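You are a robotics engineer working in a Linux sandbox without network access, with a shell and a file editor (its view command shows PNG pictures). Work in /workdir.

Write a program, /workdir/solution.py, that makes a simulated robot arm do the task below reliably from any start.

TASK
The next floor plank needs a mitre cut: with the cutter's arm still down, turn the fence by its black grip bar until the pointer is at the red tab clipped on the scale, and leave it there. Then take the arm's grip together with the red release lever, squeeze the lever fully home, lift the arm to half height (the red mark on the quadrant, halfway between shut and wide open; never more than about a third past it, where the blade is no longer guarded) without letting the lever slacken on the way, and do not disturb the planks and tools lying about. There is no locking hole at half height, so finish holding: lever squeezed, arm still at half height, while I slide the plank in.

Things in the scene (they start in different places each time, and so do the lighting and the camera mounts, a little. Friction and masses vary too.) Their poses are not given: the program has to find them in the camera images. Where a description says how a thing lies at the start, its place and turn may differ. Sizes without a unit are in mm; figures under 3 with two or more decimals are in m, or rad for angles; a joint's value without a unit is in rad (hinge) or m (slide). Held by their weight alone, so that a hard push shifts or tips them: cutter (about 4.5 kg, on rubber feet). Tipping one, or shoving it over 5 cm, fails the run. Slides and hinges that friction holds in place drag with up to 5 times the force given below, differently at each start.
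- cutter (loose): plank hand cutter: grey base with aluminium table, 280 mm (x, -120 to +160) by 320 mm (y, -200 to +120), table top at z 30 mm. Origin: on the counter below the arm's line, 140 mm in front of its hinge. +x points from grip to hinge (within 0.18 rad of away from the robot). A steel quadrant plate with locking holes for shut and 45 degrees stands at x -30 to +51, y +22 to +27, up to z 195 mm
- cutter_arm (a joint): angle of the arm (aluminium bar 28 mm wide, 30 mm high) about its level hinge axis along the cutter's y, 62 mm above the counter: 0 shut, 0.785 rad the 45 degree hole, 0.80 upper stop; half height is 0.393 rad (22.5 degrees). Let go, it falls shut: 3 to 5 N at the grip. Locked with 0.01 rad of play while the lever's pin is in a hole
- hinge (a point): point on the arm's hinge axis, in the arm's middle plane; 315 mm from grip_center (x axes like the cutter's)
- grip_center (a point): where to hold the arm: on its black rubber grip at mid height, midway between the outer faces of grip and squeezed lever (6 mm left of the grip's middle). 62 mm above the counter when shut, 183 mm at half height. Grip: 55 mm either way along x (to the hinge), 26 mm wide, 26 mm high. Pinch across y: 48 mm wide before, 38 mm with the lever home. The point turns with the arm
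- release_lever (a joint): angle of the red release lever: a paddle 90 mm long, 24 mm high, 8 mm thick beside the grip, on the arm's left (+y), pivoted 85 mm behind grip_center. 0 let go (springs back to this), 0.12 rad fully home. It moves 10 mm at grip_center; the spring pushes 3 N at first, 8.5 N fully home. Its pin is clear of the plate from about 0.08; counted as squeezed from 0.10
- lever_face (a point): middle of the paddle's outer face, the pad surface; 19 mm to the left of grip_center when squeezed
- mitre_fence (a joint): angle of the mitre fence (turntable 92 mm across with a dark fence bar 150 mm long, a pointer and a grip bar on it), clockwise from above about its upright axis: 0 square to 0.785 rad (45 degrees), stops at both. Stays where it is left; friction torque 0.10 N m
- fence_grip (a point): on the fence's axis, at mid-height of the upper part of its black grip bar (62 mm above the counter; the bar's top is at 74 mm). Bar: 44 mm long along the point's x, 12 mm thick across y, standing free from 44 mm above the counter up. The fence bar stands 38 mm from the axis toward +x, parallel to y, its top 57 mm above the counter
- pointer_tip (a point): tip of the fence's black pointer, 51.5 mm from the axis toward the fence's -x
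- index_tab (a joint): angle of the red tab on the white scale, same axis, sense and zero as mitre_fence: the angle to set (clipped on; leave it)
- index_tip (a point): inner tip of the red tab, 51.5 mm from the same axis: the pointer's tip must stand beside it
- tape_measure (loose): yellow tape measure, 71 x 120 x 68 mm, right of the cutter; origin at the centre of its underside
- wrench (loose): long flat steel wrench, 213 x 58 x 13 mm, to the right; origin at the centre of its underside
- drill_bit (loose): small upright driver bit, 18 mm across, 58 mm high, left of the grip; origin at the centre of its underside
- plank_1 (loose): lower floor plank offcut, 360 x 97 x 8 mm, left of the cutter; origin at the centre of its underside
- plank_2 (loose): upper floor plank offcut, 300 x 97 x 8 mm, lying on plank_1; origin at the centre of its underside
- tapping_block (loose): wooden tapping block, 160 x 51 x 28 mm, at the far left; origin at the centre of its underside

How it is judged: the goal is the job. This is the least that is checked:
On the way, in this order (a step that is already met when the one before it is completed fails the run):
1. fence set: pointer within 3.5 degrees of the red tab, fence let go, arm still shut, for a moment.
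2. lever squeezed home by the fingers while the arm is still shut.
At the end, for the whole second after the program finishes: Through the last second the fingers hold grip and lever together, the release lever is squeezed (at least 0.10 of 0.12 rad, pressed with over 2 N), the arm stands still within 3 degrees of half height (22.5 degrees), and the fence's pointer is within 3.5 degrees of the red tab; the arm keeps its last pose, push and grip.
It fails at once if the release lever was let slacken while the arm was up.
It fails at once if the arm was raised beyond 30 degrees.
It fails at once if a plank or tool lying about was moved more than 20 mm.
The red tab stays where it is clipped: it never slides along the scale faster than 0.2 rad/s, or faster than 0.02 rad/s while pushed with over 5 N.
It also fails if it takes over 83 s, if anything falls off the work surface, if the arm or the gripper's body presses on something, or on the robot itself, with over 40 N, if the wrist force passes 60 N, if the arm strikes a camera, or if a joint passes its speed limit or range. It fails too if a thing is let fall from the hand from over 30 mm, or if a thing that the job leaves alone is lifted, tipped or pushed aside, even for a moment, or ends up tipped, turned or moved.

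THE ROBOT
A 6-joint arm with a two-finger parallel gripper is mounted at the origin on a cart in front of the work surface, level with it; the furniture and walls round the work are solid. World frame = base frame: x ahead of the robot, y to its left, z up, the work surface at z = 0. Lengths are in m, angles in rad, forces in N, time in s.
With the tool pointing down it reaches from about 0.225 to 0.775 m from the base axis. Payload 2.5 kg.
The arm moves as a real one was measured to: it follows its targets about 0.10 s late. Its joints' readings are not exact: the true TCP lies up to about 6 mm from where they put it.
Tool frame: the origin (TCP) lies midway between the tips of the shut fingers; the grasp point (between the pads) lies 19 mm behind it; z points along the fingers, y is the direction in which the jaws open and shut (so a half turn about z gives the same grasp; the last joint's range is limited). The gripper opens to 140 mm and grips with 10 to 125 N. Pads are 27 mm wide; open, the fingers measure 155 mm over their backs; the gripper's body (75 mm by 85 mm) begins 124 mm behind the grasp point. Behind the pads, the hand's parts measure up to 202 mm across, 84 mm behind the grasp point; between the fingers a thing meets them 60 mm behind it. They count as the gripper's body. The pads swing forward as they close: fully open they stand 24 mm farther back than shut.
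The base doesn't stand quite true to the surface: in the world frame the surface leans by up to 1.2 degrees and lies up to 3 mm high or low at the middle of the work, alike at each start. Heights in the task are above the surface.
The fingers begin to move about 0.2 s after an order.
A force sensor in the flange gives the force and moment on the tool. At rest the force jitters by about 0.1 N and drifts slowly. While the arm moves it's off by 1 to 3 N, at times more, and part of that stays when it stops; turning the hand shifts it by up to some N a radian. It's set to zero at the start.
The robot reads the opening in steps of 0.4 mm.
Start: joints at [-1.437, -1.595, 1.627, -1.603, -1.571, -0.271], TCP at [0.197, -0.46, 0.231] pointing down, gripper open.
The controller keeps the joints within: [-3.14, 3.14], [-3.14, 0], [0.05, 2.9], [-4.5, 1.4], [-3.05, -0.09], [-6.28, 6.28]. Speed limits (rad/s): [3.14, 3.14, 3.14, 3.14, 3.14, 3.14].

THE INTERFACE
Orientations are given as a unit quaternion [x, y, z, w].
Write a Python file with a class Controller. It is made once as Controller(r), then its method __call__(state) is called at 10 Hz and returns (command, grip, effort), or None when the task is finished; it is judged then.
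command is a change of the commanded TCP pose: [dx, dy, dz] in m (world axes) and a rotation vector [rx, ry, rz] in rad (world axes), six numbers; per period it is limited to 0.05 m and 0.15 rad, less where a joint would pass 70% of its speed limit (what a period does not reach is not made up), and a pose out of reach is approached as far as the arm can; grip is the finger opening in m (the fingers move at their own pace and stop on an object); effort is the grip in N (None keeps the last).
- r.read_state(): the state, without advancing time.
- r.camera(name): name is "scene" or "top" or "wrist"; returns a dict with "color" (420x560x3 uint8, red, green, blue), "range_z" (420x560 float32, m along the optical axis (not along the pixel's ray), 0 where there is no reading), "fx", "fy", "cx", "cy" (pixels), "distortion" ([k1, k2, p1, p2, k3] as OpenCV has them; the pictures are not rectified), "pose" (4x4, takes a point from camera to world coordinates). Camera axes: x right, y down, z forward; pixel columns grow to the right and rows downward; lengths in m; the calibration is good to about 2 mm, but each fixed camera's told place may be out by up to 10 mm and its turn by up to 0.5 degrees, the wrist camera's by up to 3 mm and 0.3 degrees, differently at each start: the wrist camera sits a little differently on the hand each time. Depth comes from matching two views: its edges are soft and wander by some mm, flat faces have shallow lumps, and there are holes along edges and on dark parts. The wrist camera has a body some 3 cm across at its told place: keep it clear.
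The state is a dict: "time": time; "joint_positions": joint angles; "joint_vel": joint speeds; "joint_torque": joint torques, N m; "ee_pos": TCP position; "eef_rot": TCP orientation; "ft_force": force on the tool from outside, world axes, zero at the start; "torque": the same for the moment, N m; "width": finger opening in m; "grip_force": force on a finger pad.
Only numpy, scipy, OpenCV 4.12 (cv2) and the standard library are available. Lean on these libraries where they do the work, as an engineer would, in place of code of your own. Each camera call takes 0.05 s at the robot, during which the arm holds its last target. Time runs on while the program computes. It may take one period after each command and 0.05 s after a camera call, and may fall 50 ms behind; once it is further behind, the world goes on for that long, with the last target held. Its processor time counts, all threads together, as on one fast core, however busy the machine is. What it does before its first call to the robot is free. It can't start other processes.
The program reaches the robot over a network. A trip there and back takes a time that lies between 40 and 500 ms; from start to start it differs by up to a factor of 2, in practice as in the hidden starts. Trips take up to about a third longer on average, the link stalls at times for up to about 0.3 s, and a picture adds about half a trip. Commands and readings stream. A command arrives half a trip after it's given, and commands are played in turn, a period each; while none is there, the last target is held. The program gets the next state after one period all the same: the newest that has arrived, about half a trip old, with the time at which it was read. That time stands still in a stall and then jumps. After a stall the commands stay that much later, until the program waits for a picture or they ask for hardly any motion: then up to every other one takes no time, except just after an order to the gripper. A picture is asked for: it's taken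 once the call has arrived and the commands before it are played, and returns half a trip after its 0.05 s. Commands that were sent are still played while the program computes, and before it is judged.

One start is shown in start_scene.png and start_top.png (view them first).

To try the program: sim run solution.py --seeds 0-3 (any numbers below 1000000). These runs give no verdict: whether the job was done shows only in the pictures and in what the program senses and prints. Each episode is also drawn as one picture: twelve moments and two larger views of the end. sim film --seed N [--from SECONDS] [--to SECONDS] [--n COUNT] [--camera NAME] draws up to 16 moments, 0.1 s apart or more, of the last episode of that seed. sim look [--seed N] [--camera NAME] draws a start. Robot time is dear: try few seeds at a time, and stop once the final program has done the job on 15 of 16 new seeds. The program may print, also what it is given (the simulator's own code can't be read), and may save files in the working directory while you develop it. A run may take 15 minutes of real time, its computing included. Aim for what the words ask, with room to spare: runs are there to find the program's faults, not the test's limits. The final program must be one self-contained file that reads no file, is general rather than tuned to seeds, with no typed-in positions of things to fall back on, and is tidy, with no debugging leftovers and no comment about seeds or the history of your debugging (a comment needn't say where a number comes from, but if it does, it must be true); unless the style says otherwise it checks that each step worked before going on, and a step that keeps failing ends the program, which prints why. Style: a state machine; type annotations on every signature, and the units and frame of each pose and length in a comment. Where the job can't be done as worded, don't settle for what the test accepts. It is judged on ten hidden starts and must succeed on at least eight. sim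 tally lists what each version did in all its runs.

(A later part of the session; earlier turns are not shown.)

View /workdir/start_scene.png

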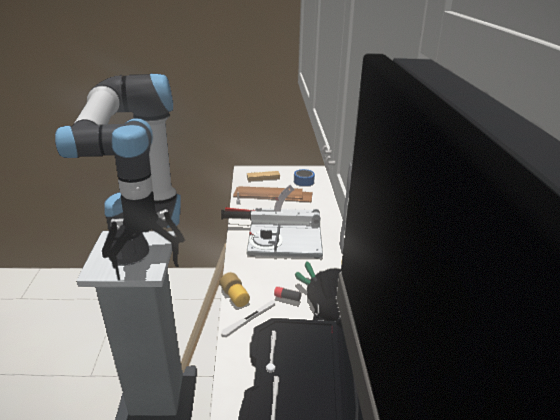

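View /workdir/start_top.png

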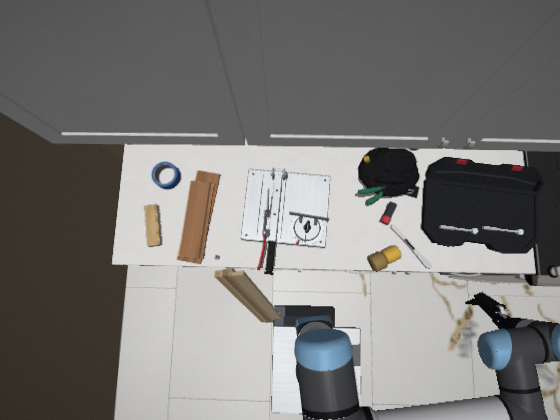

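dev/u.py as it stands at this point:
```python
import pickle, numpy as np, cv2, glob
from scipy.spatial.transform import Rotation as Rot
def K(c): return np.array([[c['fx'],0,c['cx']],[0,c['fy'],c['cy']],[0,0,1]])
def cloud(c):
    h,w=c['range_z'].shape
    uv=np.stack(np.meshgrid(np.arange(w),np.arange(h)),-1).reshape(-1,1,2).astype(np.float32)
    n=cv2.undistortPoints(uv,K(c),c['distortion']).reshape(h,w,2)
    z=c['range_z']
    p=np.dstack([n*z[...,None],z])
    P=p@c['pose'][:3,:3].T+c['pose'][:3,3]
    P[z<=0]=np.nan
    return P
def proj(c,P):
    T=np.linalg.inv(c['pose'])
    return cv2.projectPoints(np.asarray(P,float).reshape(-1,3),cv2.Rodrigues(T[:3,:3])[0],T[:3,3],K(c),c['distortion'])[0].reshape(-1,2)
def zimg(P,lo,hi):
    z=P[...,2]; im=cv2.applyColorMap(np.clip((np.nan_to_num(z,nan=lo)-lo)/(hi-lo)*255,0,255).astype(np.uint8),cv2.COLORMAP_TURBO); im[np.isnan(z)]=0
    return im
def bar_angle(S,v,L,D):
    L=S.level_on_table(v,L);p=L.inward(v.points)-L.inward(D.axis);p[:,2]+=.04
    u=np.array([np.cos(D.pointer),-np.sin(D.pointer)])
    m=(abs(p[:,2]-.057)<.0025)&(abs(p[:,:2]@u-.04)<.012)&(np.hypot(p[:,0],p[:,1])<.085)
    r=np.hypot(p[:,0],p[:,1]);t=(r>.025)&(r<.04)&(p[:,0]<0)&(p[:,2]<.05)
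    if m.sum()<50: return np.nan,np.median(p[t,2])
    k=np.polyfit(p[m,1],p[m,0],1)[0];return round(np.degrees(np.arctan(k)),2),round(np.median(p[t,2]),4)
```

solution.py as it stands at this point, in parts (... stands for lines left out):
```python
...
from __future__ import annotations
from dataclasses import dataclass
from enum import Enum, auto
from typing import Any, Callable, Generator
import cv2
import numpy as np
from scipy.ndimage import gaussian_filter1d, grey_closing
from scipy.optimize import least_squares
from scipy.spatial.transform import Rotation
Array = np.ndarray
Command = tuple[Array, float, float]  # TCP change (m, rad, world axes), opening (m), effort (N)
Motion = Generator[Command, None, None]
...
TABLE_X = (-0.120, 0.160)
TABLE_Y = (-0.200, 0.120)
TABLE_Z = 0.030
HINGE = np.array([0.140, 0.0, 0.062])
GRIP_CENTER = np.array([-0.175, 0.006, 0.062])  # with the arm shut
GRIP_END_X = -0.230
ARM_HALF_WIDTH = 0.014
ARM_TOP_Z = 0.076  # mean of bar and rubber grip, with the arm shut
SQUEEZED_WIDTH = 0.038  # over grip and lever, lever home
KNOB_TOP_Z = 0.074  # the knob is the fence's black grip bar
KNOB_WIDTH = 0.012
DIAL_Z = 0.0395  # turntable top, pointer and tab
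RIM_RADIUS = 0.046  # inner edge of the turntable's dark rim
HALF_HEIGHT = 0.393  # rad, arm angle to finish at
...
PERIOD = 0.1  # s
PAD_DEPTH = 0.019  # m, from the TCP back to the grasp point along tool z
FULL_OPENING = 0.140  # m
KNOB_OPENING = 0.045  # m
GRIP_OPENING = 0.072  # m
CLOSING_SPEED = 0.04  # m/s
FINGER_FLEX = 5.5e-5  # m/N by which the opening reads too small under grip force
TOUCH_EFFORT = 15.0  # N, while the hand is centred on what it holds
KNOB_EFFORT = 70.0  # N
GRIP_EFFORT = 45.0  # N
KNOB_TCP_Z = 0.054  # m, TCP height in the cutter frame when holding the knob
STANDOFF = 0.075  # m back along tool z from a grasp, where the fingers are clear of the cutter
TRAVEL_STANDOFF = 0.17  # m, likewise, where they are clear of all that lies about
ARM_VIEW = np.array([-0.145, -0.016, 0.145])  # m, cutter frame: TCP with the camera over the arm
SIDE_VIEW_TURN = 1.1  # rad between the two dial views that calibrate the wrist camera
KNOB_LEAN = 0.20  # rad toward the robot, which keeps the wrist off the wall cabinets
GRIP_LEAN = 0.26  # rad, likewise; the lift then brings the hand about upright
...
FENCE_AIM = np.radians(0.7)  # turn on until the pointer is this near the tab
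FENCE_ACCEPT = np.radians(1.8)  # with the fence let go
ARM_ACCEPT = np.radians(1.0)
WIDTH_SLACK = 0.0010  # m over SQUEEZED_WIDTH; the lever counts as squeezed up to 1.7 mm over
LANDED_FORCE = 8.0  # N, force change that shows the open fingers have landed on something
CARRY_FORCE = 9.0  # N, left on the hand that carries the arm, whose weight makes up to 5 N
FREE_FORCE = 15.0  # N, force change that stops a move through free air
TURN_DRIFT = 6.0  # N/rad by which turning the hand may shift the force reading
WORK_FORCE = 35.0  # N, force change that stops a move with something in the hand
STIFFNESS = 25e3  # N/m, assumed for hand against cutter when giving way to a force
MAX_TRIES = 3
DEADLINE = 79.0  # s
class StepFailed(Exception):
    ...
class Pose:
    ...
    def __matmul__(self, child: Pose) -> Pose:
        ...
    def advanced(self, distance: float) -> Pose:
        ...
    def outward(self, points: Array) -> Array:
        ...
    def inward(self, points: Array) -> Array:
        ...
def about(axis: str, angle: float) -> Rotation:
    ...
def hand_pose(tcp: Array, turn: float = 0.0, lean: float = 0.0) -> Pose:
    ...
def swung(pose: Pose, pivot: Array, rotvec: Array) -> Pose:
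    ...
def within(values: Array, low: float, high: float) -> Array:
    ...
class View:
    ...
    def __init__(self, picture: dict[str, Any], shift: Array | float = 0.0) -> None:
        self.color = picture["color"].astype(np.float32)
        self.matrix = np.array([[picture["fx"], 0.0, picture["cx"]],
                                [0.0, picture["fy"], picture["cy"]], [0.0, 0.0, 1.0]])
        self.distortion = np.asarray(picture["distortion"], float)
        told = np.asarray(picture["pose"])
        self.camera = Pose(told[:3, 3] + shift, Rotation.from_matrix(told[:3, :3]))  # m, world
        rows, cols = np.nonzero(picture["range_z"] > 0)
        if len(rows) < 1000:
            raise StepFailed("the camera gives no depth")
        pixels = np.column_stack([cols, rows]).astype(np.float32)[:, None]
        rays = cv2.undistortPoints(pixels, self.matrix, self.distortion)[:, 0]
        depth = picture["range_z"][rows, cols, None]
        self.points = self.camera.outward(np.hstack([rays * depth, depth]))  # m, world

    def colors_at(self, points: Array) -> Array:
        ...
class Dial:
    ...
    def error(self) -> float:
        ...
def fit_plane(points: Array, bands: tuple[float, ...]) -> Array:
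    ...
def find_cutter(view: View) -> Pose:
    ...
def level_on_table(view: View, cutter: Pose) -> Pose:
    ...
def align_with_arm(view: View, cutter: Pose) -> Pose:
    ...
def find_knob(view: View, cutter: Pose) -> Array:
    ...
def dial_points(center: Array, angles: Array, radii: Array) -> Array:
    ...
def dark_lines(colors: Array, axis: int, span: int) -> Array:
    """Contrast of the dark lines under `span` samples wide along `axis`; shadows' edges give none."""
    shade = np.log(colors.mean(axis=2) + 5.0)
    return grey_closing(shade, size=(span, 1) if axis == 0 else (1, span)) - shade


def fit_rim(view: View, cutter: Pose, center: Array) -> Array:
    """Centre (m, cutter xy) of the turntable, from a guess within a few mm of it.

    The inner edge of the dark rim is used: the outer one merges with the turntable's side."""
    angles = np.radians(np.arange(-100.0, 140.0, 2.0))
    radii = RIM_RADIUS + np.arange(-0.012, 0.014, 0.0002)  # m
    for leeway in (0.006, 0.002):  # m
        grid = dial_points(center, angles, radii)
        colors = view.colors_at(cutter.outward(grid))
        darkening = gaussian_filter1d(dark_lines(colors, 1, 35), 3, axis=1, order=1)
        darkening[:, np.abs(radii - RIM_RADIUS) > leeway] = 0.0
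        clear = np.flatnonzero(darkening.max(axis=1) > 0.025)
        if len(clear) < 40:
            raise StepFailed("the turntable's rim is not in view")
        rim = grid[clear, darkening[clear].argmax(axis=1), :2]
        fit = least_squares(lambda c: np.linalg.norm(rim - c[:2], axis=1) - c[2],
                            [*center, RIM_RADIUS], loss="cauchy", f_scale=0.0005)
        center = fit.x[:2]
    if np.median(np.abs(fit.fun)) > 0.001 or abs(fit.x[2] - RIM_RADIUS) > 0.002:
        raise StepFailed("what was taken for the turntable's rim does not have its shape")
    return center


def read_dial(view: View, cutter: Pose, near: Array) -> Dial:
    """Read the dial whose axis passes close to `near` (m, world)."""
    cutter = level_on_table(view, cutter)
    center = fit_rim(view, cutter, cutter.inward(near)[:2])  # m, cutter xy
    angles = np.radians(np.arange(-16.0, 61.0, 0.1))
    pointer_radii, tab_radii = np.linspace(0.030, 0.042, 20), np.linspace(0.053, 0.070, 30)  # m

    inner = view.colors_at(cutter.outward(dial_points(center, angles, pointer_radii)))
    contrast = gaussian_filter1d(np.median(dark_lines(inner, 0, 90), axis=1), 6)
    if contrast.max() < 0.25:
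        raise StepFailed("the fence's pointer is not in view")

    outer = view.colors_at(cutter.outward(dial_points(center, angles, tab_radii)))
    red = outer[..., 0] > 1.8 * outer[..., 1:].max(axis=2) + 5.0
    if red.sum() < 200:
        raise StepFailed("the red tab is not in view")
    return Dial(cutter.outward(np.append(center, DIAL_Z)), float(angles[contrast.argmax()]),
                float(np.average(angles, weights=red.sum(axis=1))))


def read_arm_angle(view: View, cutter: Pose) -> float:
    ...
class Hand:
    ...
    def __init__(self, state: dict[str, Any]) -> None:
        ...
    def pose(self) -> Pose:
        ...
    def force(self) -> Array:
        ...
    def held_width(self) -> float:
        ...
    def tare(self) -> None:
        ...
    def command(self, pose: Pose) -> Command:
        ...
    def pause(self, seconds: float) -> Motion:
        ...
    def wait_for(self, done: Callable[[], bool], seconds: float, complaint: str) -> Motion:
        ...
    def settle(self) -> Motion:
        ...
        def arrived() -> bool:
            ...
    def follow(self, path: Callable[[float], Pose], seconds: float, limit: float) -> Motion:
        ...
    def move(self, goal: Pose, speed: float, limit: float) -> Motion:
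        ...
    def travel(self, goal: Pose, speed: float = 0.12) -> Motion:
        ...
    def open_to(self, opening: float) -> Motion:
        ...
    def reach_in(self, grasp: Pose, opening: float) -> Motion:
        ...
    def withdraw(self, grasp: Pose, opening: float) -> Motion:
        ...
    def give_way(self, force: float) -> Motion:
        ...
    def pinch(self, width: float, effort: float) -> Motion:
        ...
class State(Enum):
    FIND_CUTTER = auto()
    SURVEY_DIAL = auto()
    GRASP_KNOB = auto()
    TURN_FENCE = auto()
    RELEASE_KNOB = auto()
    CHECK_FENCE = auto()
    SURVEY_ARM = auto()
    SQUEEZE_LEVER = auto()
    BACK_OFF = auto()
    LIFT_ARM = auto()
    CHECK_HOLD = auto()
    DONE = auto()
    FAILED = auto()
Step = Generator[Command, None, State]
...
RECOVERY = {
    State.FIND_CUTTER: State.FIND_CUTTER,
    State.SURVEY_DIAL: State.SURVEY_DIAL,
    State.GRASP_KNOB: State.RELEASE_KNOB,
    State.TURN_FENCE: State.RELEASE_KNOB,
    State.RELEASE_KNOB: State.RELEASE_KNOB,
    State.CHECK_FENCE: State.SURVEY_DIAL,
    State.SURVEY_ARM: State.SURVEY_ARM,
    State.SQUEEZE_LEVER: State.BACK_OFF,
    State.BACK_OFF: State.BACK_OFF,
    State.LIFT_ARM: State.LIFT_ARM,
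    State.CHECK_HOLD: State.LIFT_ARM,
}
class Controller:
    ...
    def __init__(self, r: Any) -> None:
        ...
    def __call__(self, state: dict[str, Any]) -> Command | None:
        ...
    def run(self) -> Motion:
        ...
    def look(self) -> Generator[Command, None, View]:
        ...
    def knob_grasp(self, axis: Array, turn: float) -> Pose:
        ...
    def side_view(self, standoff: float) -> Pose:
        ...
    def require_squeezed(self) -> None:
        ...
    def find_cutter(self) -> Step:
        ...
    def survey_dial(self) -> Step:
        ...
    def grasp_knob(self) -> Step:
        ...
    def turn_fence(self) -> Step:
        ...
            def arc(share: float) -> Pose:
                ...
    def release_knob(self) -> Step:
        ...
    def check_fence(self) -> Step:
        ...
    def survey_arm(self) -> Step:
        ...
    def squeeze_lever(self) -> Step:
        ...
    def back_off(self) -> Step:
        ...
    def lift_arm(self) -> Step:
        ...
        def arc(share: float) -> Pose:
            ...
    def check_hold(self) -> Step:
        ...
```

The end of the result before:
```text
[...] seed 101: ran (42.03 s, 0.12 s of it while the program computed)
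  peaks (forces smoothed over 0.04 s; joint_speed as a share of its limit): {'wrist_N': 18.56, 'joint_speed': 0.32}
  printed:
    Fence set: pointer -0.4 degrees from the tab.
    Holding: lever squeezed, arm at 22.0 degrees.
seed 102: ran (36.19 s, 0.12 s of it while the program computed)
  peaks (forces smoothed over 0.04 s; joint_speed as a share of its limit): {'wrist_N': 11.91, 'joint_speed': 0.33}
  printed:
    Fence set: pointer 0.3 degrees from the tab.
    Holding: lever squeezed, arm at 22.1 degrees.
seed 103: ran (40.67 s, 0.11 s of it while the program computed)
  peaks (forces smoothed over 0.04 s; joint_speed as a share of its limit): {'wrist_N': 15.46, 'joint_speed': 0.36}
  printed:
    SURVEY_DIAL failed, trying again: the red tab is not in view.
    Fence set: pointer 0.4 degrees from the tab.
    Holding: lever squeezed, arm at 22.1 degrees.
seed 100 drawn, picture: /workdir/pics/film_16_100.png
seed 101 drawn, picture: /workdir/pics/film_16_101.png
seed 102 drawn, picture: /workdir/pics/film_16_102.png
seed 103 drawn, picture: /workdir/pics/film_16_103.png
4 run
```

```bash
cd /workdir; cat solution.py dev/wrap.txt > dev/logged.py; cat dev/logged.py - > dev/short.py <<'E'
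_L=Controller
class Controller(_L):
    def grasp_knob(s):
        yield from s.hand.pause(.1)
        return State.DONE
E
sim run dev/short.py --seeds 103; cd dev; cat > v4.py <<'E'
import sys;sys.path.insert(0,'..')
from u import *
import solution as S
rows=[]
for f in sorted(glob.glob('../data/r*.pkl')):
    d=pickle.load(open(f,'rb'));C=S.Pose(d['C'][0],Rot.from_quat(d['C'][1]));row=[]
    for cur,n,c in d['pics']:
        if cur not in('survey_dial','turn_fence','check_fence'): continue
        v=S.View(c);L=S.level_on_table(v,C);ctr=S.fit_rim(v,L,np.array([-.057,-.126]))
        ang=np.radians(np.arange(-16,61,.1))
        o=v.colors_at(L.outward(S.dial_points(ctr,ang,np.linspace(.053,.07,30))))
        red=o[...,0]>1.8*o[...,1:].max(2)+5;ra=(o[...,0]+5)/(o[...,1:].mean(2)+5);k=np.unravel_index(ra.argmax(),ra.shape)
        inner=v.colors_at(L.outward(S.dial_points(ctr,ang,np.linspace(.03,.042,20))));con=S.gaussian_filter1d(np.median(S.dark_lines(inner,0,90),axis=1),6)
        oth=con[abs(ang-ang[con.argmax()])>.08].max()
        print(cur,red.sum(),o[k].round(),ra.max().round(2),np.median(ra).round(2),'ptr',con.max().round(2),oth.round(2))
        u,w=proj(c,L.outward(np.r_[ctr,.04]))[0].astype(int)
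        row.append(cv2.resize(c['color'][u*0+w-110:w+90,u-100:u+100,::-1],(500,500),interpolation=cv2.INTER_CUBIC))
    rows.append(np.hstack((row+[row[0]*0]*4)[:4]))
cv2.imwrite('../pics/a.png',np.vstack(rows))
E
python3 v4.py
```

View /workdir/pics/a.png

```text
seed 103: ran (14.02 s, 0.11 s of it while the program computed)
  peaks (forces smoothed over 0.04 s; joint_speed as a share of its limit): {'wrist_N': 0.98, 'joint_speed': 0.36}
  printed:
    find_cutter   0.0-4.2 Fmax 2.6 F [0. 0. 0.] w 139.9 gf 0   
    survey_dial   4.2-6.3 Fmax 1.1 F [-0.2 -0.3 -0. ] w 139.9 gf 0  [0. 0. 0.] 
    SURVEY_DIAL failed, trying again: the red tab is not in view.
    survey_dial   6.8-11.5 Fmax 3.3 F [-0.1 -0.1  0. ] w 139.9 gf 0 [ 3.6  21.62] [ 1.5 -0.9  0. ] 
    grasp_knob    11.5-11.6 Fmax 0.2 F [-0.2 -0.1  0.1] w 139.9 gf 0 [ 3.6  21.62]  
seed 103 drawn, picture: /workdir/pics/film_17_103.png
1 run
survey_dial 922 [181.  21.  16.] 7.94 1.0 ptr 0.72 0.02
survey_dial 1002 [195.  24.  18.] 7.81 1.0 ptr 0.73 0.01
turn_fence 979 [111.  12.   9.] 7.29 1.01 ptr 0.97 0.02
check_fence 955 [219.  27.  21.] 7.74 1.0 ptr 0.69 0.09
survey_dial 919 [121.  14.  10.] 7.51 1.0 ptr 0.81 0.02
survey_dial 963 [193.  23.  17.] 8.06 1.0 ptr 0.71 0.01
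turn_fence 973 [117.  13.   9.] 7.44 1.01 ptr 1.02 0.02
check_fence 958 [212.  26.  19.] 7.83 1.0 ptr 0.64 0.2
survey_dial 1010 [86.  9.  7.] 6.93 1.03 ptr 0.82 0.01
survey_dial 985 [88.  9.  7.] 7.1 1.04 ptr 0.78 0.02
turn_fence 1072 [103.  13.   9.] 6.78 1.03 ptr 1.04 0.02
check_fence 964 [96. 11.  7.] 7.25 1.04 ptr 0.77 0.02
Traceback (most recent call last):
  File "/workdir/dev/v4.py", line 9, in <module>
    v=S.View(c);L=S.level_on_table(v,C);ctr=S.fit_rim(v,L,np.array([-.057,-.126]))
                                            ~~~~~~~~~^^^^^^^^^^^^^^^^^^^^^^^^^^^^^
  File "/workdir/dev/../solution.py", line 289, in fit_rim
    raise StepFailed("the turntable's rim is not in view")
solution.StepFailed: the turntable's rim is not in view
```

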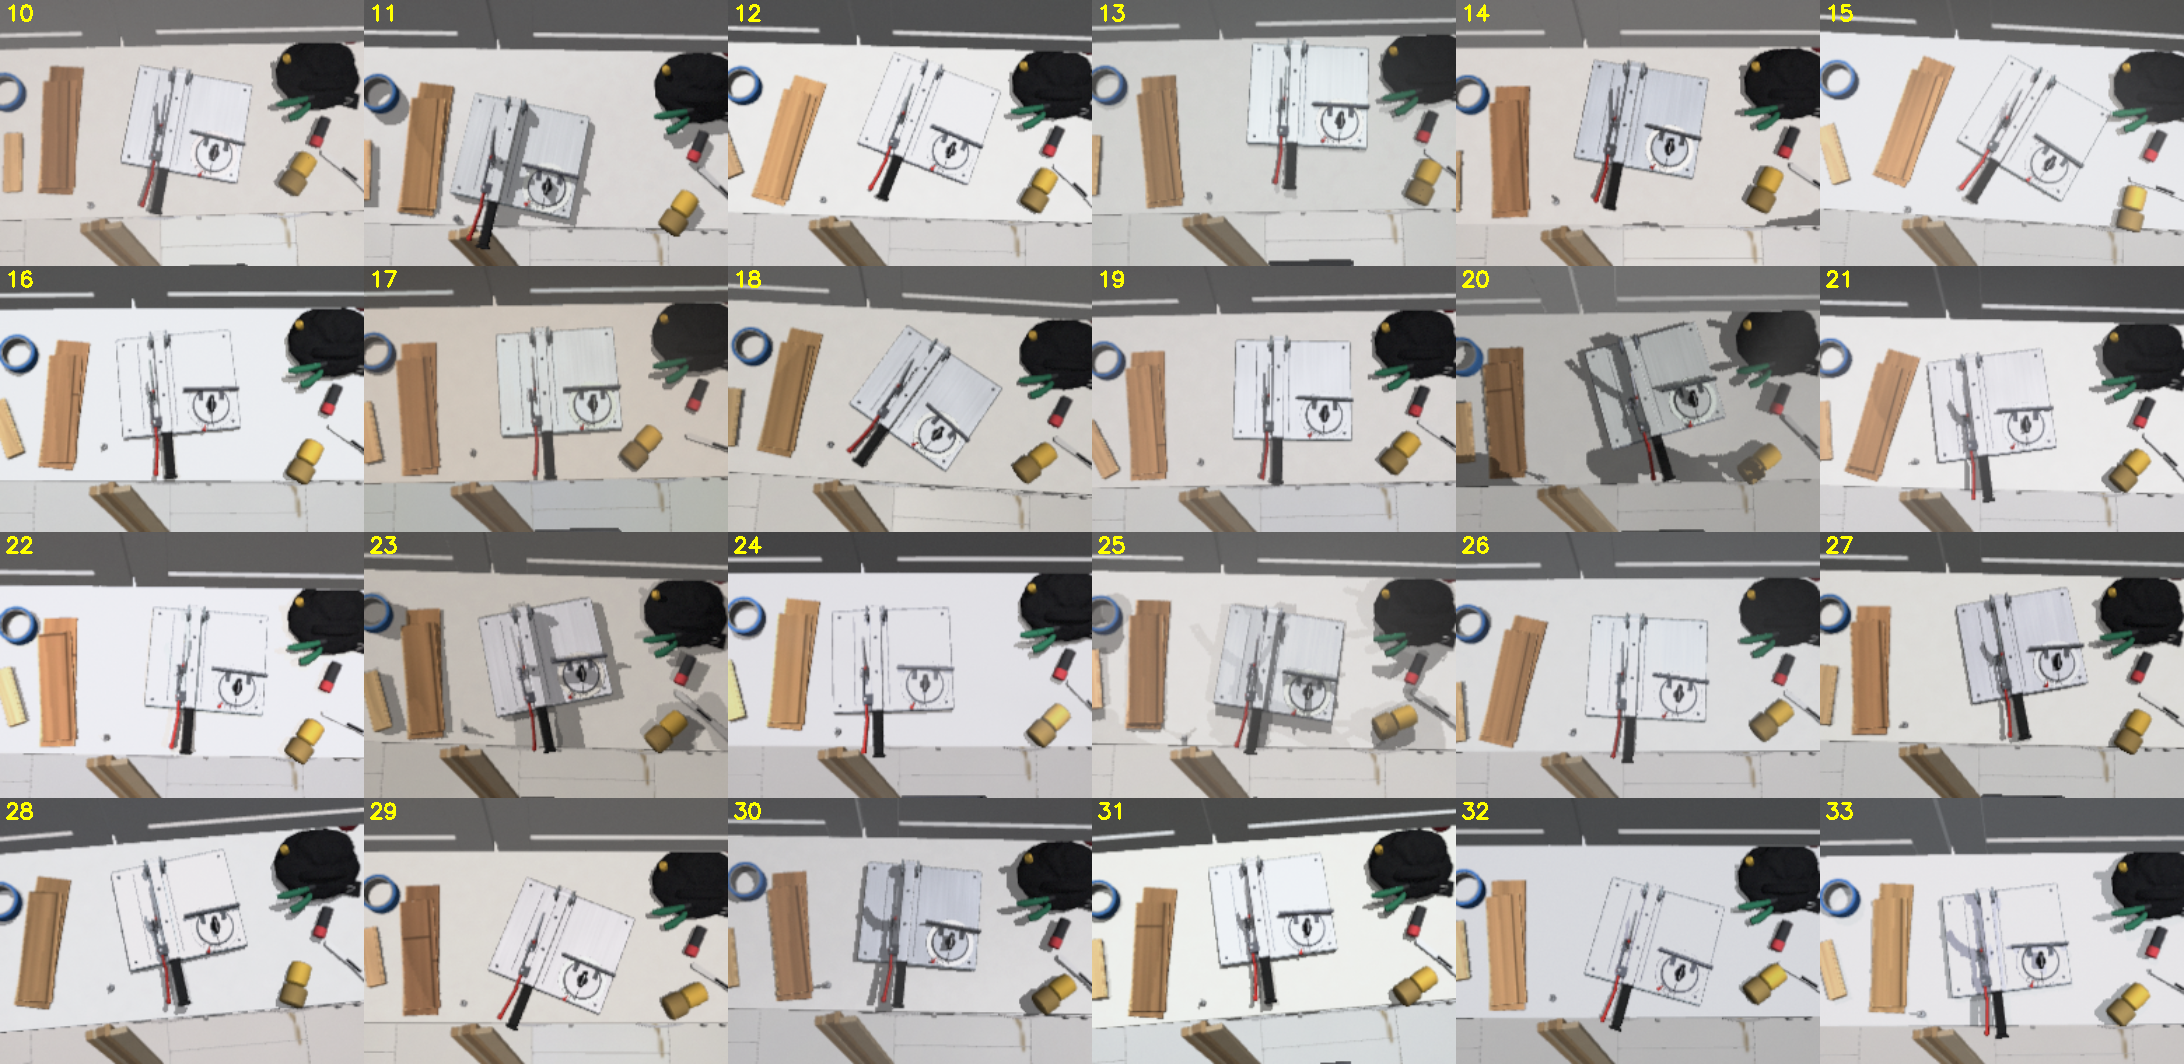

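```bash
cd /workdir/dev; sed -i "s/np.array(\[-.057,-.126\])/L.inward(S.find_knob(v,L))[:2]/; s#r\*.pkl')):#r*.pkl'))[-1:]:#" v4.py; python3 v4.py
```

View /workdir/pics/a.png

```text
survey_dial 181 [108.  55.  54.] 1.89 1.0 ptr 0.54 0.04
survey_dial 211 [109.  56.  54.] 1.9 1.0 ptr 0.56 0.04
survey_dial 602 [198.  60.  57.] 3.19 1.0 ptr 0.55 0.03
```

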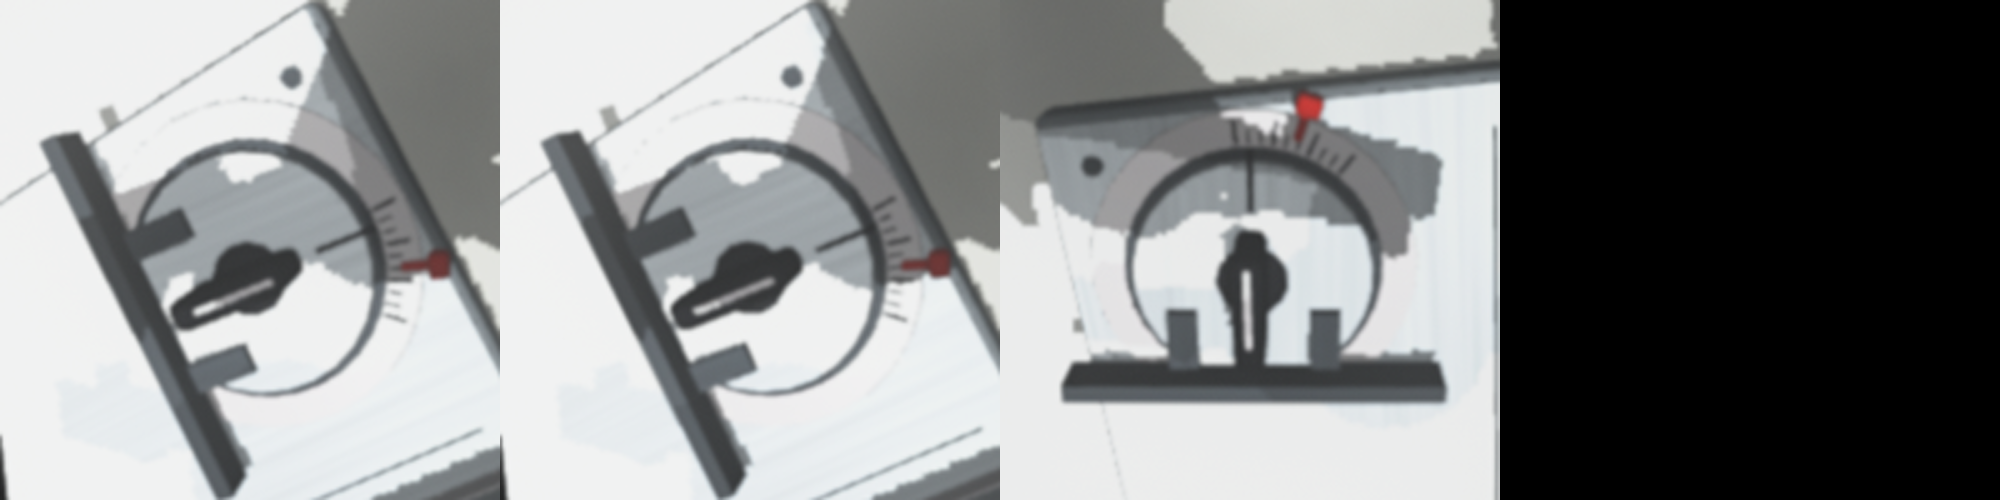

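```bash
cd /workdir; python3 - <<'E'
s=open('solution.py').read()
def rep(a,b):
    global s
    assert s.count(a)==1,(s.count(a),a)
    s=s.replace(a,b)
rep('''        self.color = picture["color"].astype(np.float32)
''','''        color = picture["color"].astype(np.float32)
        black = np.percentile(color[::4, ::4], 2)  # glare lifts the picture's black level
        self.color = np.maximum(color - np.float32(black), 0.0) + 5.0  # kept positive for ratios
''')
rep("np.log(colors.mean(axis=2) + 5.0)","np.log(colors.mean(axis=2))")
rep("    red = outer[..., 0] > 1.8 * outer[..., 1:].max(axis=2) + 5.0\n","    redness = outer[..., 0] / outer[..., 1:].mean(axis=2)\n    red = redness > 1.45 * np.median(redness)\n")
rep("contrast.max() < 0.25","contrast.max() < 0.15")
rep("> 0.025)\n        if len(clear)","> 0.015)\n        if len(clear)")
open('solution.py','w').write(s)
E
cd dev; cat > t2.py <<'E'
import sys;sys.path.insert(0,'..')
from u import *
import solution as S
rg=np.random.default_rng(0)
V={'raw':lambda x:x,'haze':lambda x:.6*x+100,'dim':lambda x:.3*x+rg.normal(0,2,x.shape),'blur':lambda x:cv2.GaussianBlur(x,(0,0),1.2),'noise':lambda x:x+rg.normal(0,6,x.shape),'warm':lambda x:x*[1.15,1,.75],'over':lambda x:x*1.6,'grad':lambda x:.7*x+np.linspace(100,0,420)[:,None,None]}
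print(list(V))
for f in sorted(glob.glob('../data/r*.pkl')):
    d=pickle.load(open(f,'rb'));C=S.Pose(d['C'][0],Rot.from_quat(d['C'][1]))
    for cur,n,c in d['pics']:
        if cur not in('survey_dial','turn_fence','check_fence'): continue
        v=S.View(c);L=S.level_on_table(v,C)
        if cur=='survey_dial': near=S.read_dial(v,L,S.find_knob(v,L)).axis
        out=[]
        for k,g in V.items():
            c2=dict(c,color=np.clip(g(c['color'].astype(float)),0,255).astype(np.uint8))
            try: out.append('%6.2f'%np.degrees(S.read_dial(S.View(c2),L,near+[.002,-.002,0]).error))
            except S.StepFailed as e: out.append(str(e)[4:20])
        print(cur[:6],*out)
E
OMP_NUM_THREADS=1 python3 t2.py
```

```text
['raw', 'haze', 'dim', 'blur', 'noise', 'warm', 'over', 'grad']
survey  27.70  27.69  27.68  27.71  27.66  27.70  27.51  27.92
survey  28.33  28.23  28.22  28.46  28.31  28.32  28.08  28.20
turn_f   0.62   0.71   0.59   0.47   0.59   0.62   0.68   0.63
check_   5.83   5.84   5.83   5.90   5.73   5.85   5.82   5.83
survey   4.27   4.36   4.29   4.05   4.25   4.37   4.38   4.47
survey   5.73   5.73   5.74   5.83   5.73   5.73   5.70   5.74
turn_f   0.59   0.59   0.60   0.38   0.58   0.59   0.56   0.52
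check_   0.53   0.54   0.53   0.59   0.45   0.53   0.62   0.52
survey  20.61  20.60  20.63  20.61  20.62  20.60  20.50  20.70
survey  21.59  21.59  21.48  21.76  21.49  21.59  21.54  21.57
turn_f   0.58   0.58   0.59   0.54   0.60   0.58   0.59   0.51
check_   0.58   0.59   0.37   0.58   0.69   0.58   0.52   0.49
survey  17.30  17.29  17.49  17.19  17.31  17.28  17.40 red tab is not i
survey  17.31  17.30  17.46  17.26  17.27  17.31  17.34 red tab is not i
survey  18.00  18.00  18.08  18.20  18.10  18.01  17.91  18.12
```

```bash
cd /workdir; python3 - <<'E'
s=open('solution.py').read()
a='''    red = redness > 1.45 * np.median(redness)
    if red.sum() < 200:
        raise StepFailed("the red tab is not in view")
'''
assert a in s
s=s.replace(a,'''    redness /= np.median(redness)
    peak = np.percentile(redness, 99)  # the tab covers a few percent of the samples
    if peak < 1.2:
        raise StepFailed("the red tab is not in view")
    red = redness > min(np.sqrt(peak), 1.6)
''')
open('solution.py','w').write(s)
E
cd dev; OMP_NUM_THREADS=1 python3 t2.py; cd ..; sim run solution.py --seeds 200-207
```

```text
['raw', 'haze', 'dim', 'blur', 'noise', 'warm', 'over', 'grad']
survey  27.68  27.68  27.68  27.70  27.66  27.68  27.51  27.93
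survey  28.31  28.21  28.19  28.43  28.29  28.30  28.07  28.20
turn_f   0.62   0.71   0.60   0.47   0.59   0.62   0.68   0.62
check_   5.84   5.84   5.83   5.89   5.74   5.85   5.82   5.82
survey   4.27   4.36   4.28   4.03   4.25   4.37   4.38   4.47
survey   5.73   5.74   5.74   5.82   5.72   5.73   5.70   5.73
turn_f   0.58   0.59   0.60   0.37   0.58   0.58   0.56   0.52
check_   0.53   0.53   0.53   0.59   0.45   0.53   0.63   0.52
survey  20.60  20.59  20.64  20.61  20.60  20.59  20.50  20.70
survey  21.58  21.59  21.45  21.76  21.50  21.60  21.54  21.56
turn_f   0.58   0.59   0.60   0.54   0.61   0.58   0.59   0.52
check_   0.58   0.59   0.37   0.58   0.68   0.57   0.52   0.48
survey  17.28  17.29  17.35  17.21  17.28  17.28  17.39  17.32
survey  17.30  17.29  17.45  17.26  17.26  17.30  17.34  17.33
survey  18.02  18.01  18.10  18.20  18.12  18.02  17.89  18.12
seed 200: ran (38.08 s, 0.11 s of it while the program computed)
  peaks (forces smoothed over 0.04 s; joint_speed as a share of its limit): {'wrist_N': 17.26, 'joint_speed': 0.39}
  printed:
    Fence set: pointer -0.2 degrees from the tab.
    Holding: lever squeezed, arm at 22.0 degrees.
seed 201: ran (37.33 s, 0.13 s of it while the program computed)
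  peaks (forces smoothed over 0.04 s; joint_speed as a share of its limit): {'wrist_N': 16.09, 'joint_speed': 0.37}
  printed:
    Fence set: pointer 0.3 degrees from the tab.
    Holding: lever squeezed, arm at 22.1 degrees.
seed 202: ran (37.2 s, 0.15 s of it while the program computed)
  peaks (forces smoothed over 0.04 s; joint_speed as a share of its limit): {'wrist_N': 19.4, 'joint_speed': 0.38}
  printed:
    Fence set: pointer 0.2 degrees from the tab.
    Holding: lever squeezed, arm at 22.0 degrees.
seed 203: ran (39.79 s, 0.11 s of it while the program computed)
  peaks (forces smoothed over 0.04 s; joint_speed as a share of its limit): {'wrist_N': 22.83, 'joint_speed': 0.39}
  printed:
    Fence set: pointer 0.3 degrees from the tab.
    Holding: lever squeezed, arm at 22.0 degrees.
seed 204: ran (38.76 s, 0.07 s of it while the program computed)
  peaks (forces smoothed over 0.04 s; joint_speed as a share of its limit): {'wrist_N': 21.99, 'joint_speed': 0.41}
  printed:
    Fence set: pointer 0.6 degrees from the tab.
    Holding: lever squeezed, arm at 22.2 degrees.
seed 205: ran (36.65 s, 0.09 s of it while the program computed)
  peaks (forces smoothed over 0.04 s; joint_speed as a share of its limit): {'wrist_N': 26.44, 'joint_speed': 0.46}
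  printed:
    Fence set: pointer 0.3 degrees from the tab.
    Holding: lever squeezed, arm at 22.2 degrees.
seed 206: ran (40.79 s, 0.13 s of it while the program computed)
  peaks (forces smoothed over 0.04 s; joint_speed as a share of its limit): {'wrist_N': 12.88, 'joint_speed': 0.35}
  printed:
    Fence set: pointer -0.1 degrees from the tab.
    Holding: lever squeezed, arm at 22.2 degrees.
seed 207: ran (39.0 s, 0.12 s of it while the program computed)
  peaks (forces smoothed over 0.04 s; joint_speed as a share of its limit): {'wrist_N': 10.97, 'joint_speed': 0.33}
  printed:
    Fence set: pointer -0.2 degrees from the tab.
    Holding: lever squeezed, arm at 22.1 degrees.
seed 200 drawn, picture: /workdir/pics/film_25_200.png
seed 201 drawn, picture: /workdir/pics/film_25_201.png
seed 202 drawn, picture: /workdir/pics/film_25_202.png
seed 203 drawn, picture: /workdir/pics/film_25_203.png
seed 204 drawn, picture: /workdir/pics/film_25_204.png
seed 205 drawn, picture: /workdir/pics/film_25_205.png
seed 206 drawn, picture: /workdir/pics/film_25_206.png
seed 207 drawn, picture: /workdir/pics/film_25_207.png
8 run
```

```bash
cd /workdir; sim run solution.py --seeds 208-215; python3 - <<'E'
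import cv2,numpy as np,glob
for k in range(2):
    t=[]
    for s in range(200+8*k,208+8*k):
        m=cv2.imread(glob.glob(f'pics/film_*_{s}.png')[0])
        first=cv2.resize(m[65:175,110:200],(246,300));last=cv2.resize(m[515:625,1010:1100],(246,300))
        x=np.hstack([first,last,cv2.resize(m[675:,:600],(400,300))]);cv2.putText(x,str(s),(5,25),0,.8,(0,255,255),2);t.append(x)
    cv2.imwrite(f'pics/end{k}.png',np.vstack([np.hstack(t[i:i+2]) for i in range(0,8,2)]))
E
sim tally
```

View /workdir/pics/end0.png

View /workdir/pics/end1.png

```text
seed 208: ran (39.02 s, 0.1 s of it while the program computed)
  peaks (forces smoothed over 0.04 s; joint_speed as a share of its limit): {'wrist_N': 22.68, 'joint_speed': 0.39}
  printed:
    Fence set: pointer 0.5 degrees from the tab.
    Holding: lever squeezed, arm at 22.3 degrees.
seed 209: ran (39.66 s, 0.1 s of it while the program computed)
  peaks (forces smoothed over 0.04 s; joint_speed as a share of its limit): {'wrist_N': 22.51, 'joint_speed': 0.49}
  printed:
    Fence set: pointer 0.0 degrees from the tab.
    Holding: lever squeezed, arm at 22.2 degrees.
seed 210: ran (37.61 s, 0.08 s of it while the program computed)
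  peaks (forces smoothed over 0.04 s; joint_speed as a share of its limit): {'wrist_N': 9.95, 'joint_speed': 0.34}
  printed:
    Fence set: pointer 0.5 degrees from the tab.
    Holding: lever squeezed, arm at 22.0 degrees.
seed 211: ran (40.02 s, 0.12 s of it while the program computed)
  peaks (forces smoothed over 0.04 s; joint_speed as a share of its limit): {'wrist_N': 25.05, 'joint_speed': 0.44}
  printed:
    Fence set: pointer -0.2 degrees from the tab.
    Holding: lever squeezed, arm at 22.0 degrees.
seed 212: ran (42.2 s, 0.12 s of it while the program computed)
  peaks (forces smoothed over 0.04 s; joint_speed as a share of its limit): {'wrist_N': 27.82, 'joint_speed': 0.44}
  printed:
    Fence set: pointer -0.1 degrees from the tab.
    Holding: lever squeezed, arm at 22.2 degrees.
seed 213: ran (38.25 s, 0.1 s of it while the program computed)
  peaks (forces smoothed over 0.04 s; joint_speed as a share of its limit): {'wrist_N': 15.24, 'joint_speed': 0.33}
  printed:
    Fence set: pointer 0.3 degrees from the tab.
    Holding: lever squeezed, arm at 22.1 degrees.
seed 214: ran (37.85 s, 0.09 s of it while the program computed)
  peaks (forces smoothed over 0.04 s; joint_speed as a share of its limit): {'wrist_N': 15.59, 'joint_speed': 0.38}
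  printed:
    Fence set: pointer -0.0 degrees from the tab.
    Holding: lever squeezed, arm at 22.0 degrees.
seed 215: ran (36.1 s, 0.2 s of it while the program computed)
  peaks (forces smoothed over 0.04 s; joint_speed as a share of its limit): {'wrist_N': 14.8, 'joint_speed': 0.32}
  printed:
    Fence set: pointer 1.6 degrees from the tab.
    Holding: lever squeezed, arm at 21.9 degrees.
seed 208 drawn, picture: /workdir/pics/film_33_208.png
seed 209 drawn, picture: /workdir/pics/film_33_209.png
seed 210 drawn, picture: /workdir/pics/film_33_210.png
seed 211 drawn, picture: /workdir/pics/film_33_211.png
seed 212 drawn, picture: /workdir/pics/film_33_212.png
seed 213 drawn, picture: /workdir/pics/film_33_213.png
seed 214 drawn, picture: /workdir/pics/film_33_214.png
seed 215 drawn, picture: /workdir/pics/film_33_215.png
8 run
version 1, dev/dump.py: 2 runs, on seeds 0-1; peak wrist force 0 N, highest fall 0 mm, largest shift of a thing to be left alone 6 mm
version 2, dev/c1.py: 2 runs, on seeds 2-3; peak wrist force 0 N, highest fall 0 mm, largest shift of a thing to be left alone 6 mm
version 3, dev/logged.py: 2 runs, on seeds 2-3; peak wrist force 30 N, highest fall 0 mm, largest shift of a thing to be left alone 6 mm
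version 4, dev/logged.py: 4 runs, on seeds 11,13,18,20; peak wrist force 26 N, highest fall 0 mm, largest shift of a thing to be left alone 6 mm
version 5, dev/faults.py: 1 runs, on seeds 24; peak wrist force 24 N, highest fall 0 mm, largest shift of a thing to be left alone 5 mm
version 6, dev/logged.py: 1 runs, on seeds 29; peak wrist force 29 N, highest fall 0 mm, largest shift of a thing to be left alone 6 mm
version 7, solution.py: 4 runs, on seeds 100-103; peak wrist force 25 N, highest fall 0 mm, largest shift of a thing to be left alone 6 mm
version 8, dev/short.py: 1 runs, on seeds 103; peak wrist force 1 N, highest fall 0 mm, largest shift of a thing to be left alone 6 mm
version 9, solution.py as it stands: 16 runs, on seeds 200-215; peak wrist force 28 N, highest fall 0 mm, largest shift of a thing to be left alone 6 mm
```

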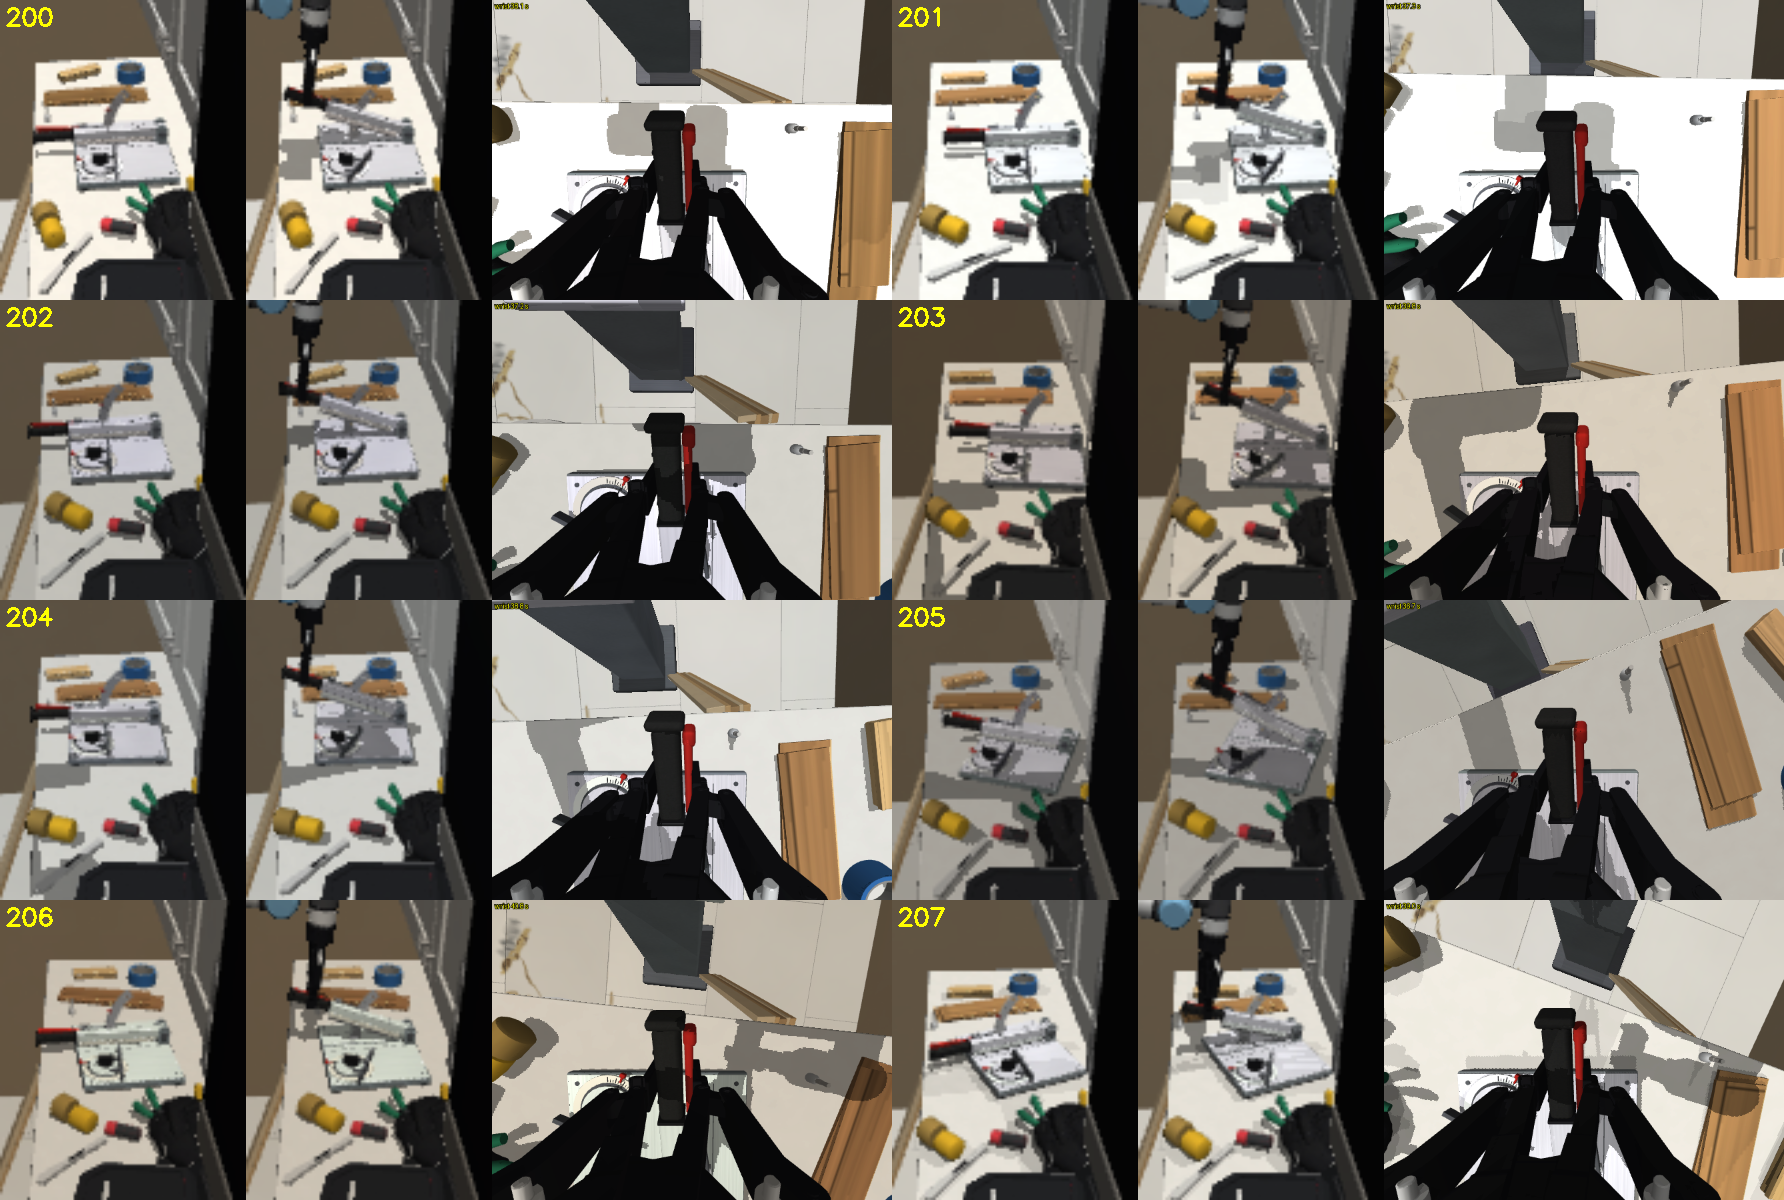

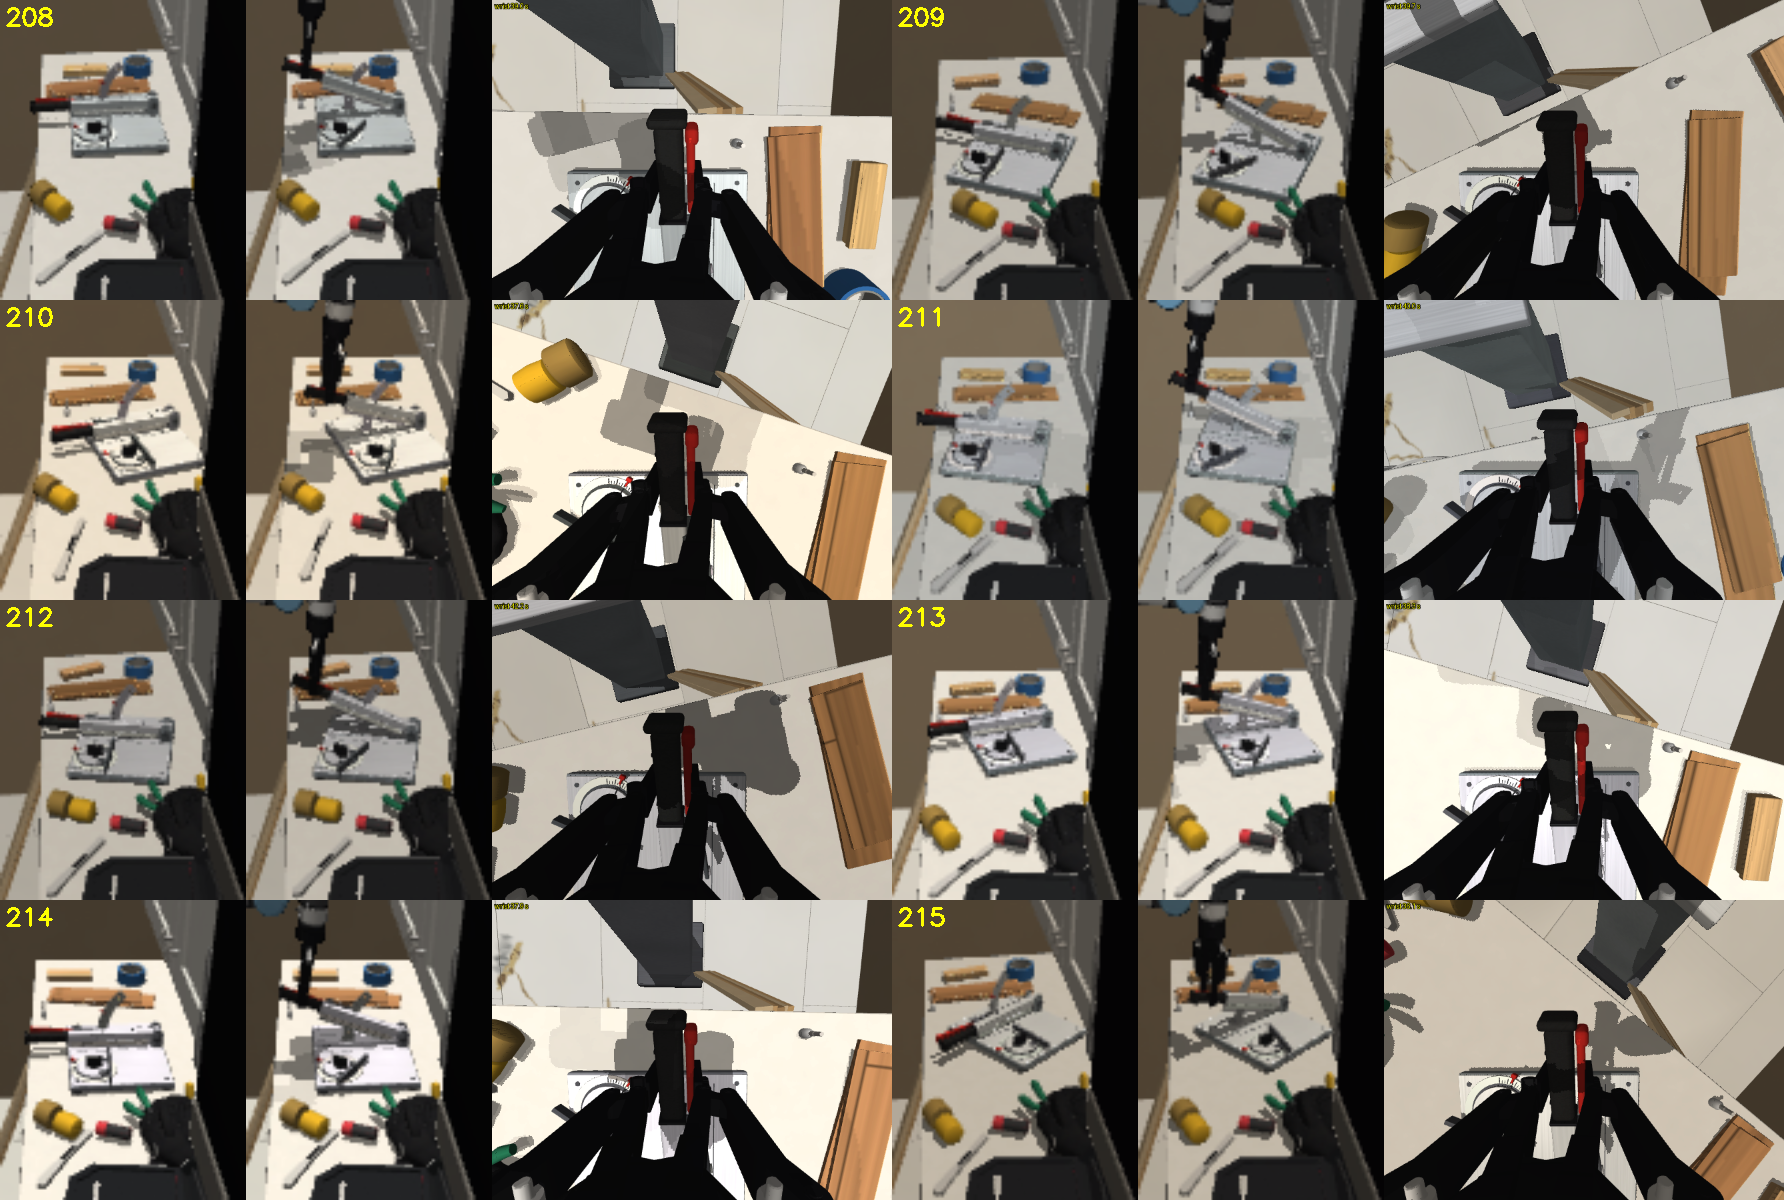

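```bash
cd /workdir; sim film --seed 215 --from 14 --to 20 --n 6 --camera wrist | tee dev/o.txt; cp $(awk '/picture/{print $NF}' dev/o.txt) pics/a.png; cd dev; cat > t3.py <<'E'
import sys;sys.path.insert(0,'..')
from u import *
import solution as S
d=pickle.load(open(sorted(glob.glob('../data/w*.pkl'))[0],'rb'));C=S.find_cutter(S.View(d['top']))
for y in(-.95,-.85,-.75,.7,.85,.95):
    v=S.View(d['top']);R=Rot.from_euler('z',y-.46);v.points=R.apply(v.points-C.pos)+C.pos
    try: F=S.find_cutter(v);print(y,F.rot.as_rotvec()[2].round(2),((F.pos-C.pos)*1e3).round())
    except S.StepFailed as e: print(y,e)
E
python3 t3.py; cd ..; rm -rf __pycache__; grep -n -i "seed\|debug\|pickle\|open(" solution.py; sim tally | tail -1
```

View /workdir/pics/a.png

```text
picture: /workdir/pics/part_1_215.png
-0.95 nothing in the top picture has the cutter's shape
-0.85 -0.8 [ 0.  5. -0.]
-0.75 -0.78 [ 0.  0. -0.]
0.7 0.68 [0. 0. 0.]
0.85 0.8 [ 5.  0. -0.]
0.95 nothing in the top picture has the cutter's shape
version 9, solution.py as it stands: 16 runs, on seeds 200-215; peak wrist force 28 N, highest fall 0 mm, largest shift of a thing to be left alone 6 mm
```

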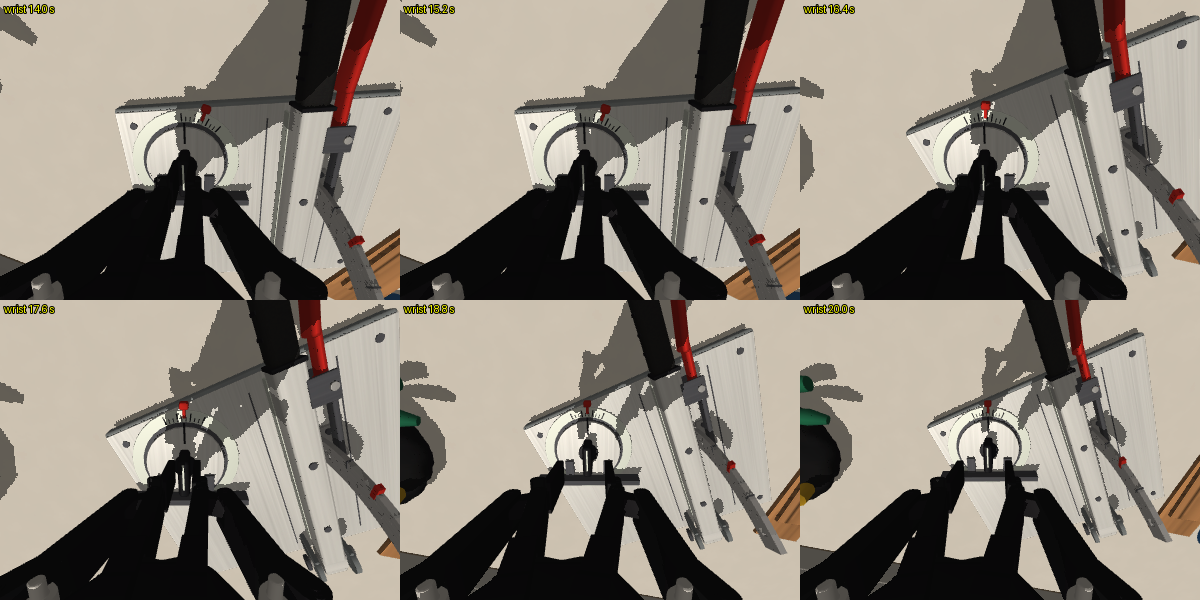

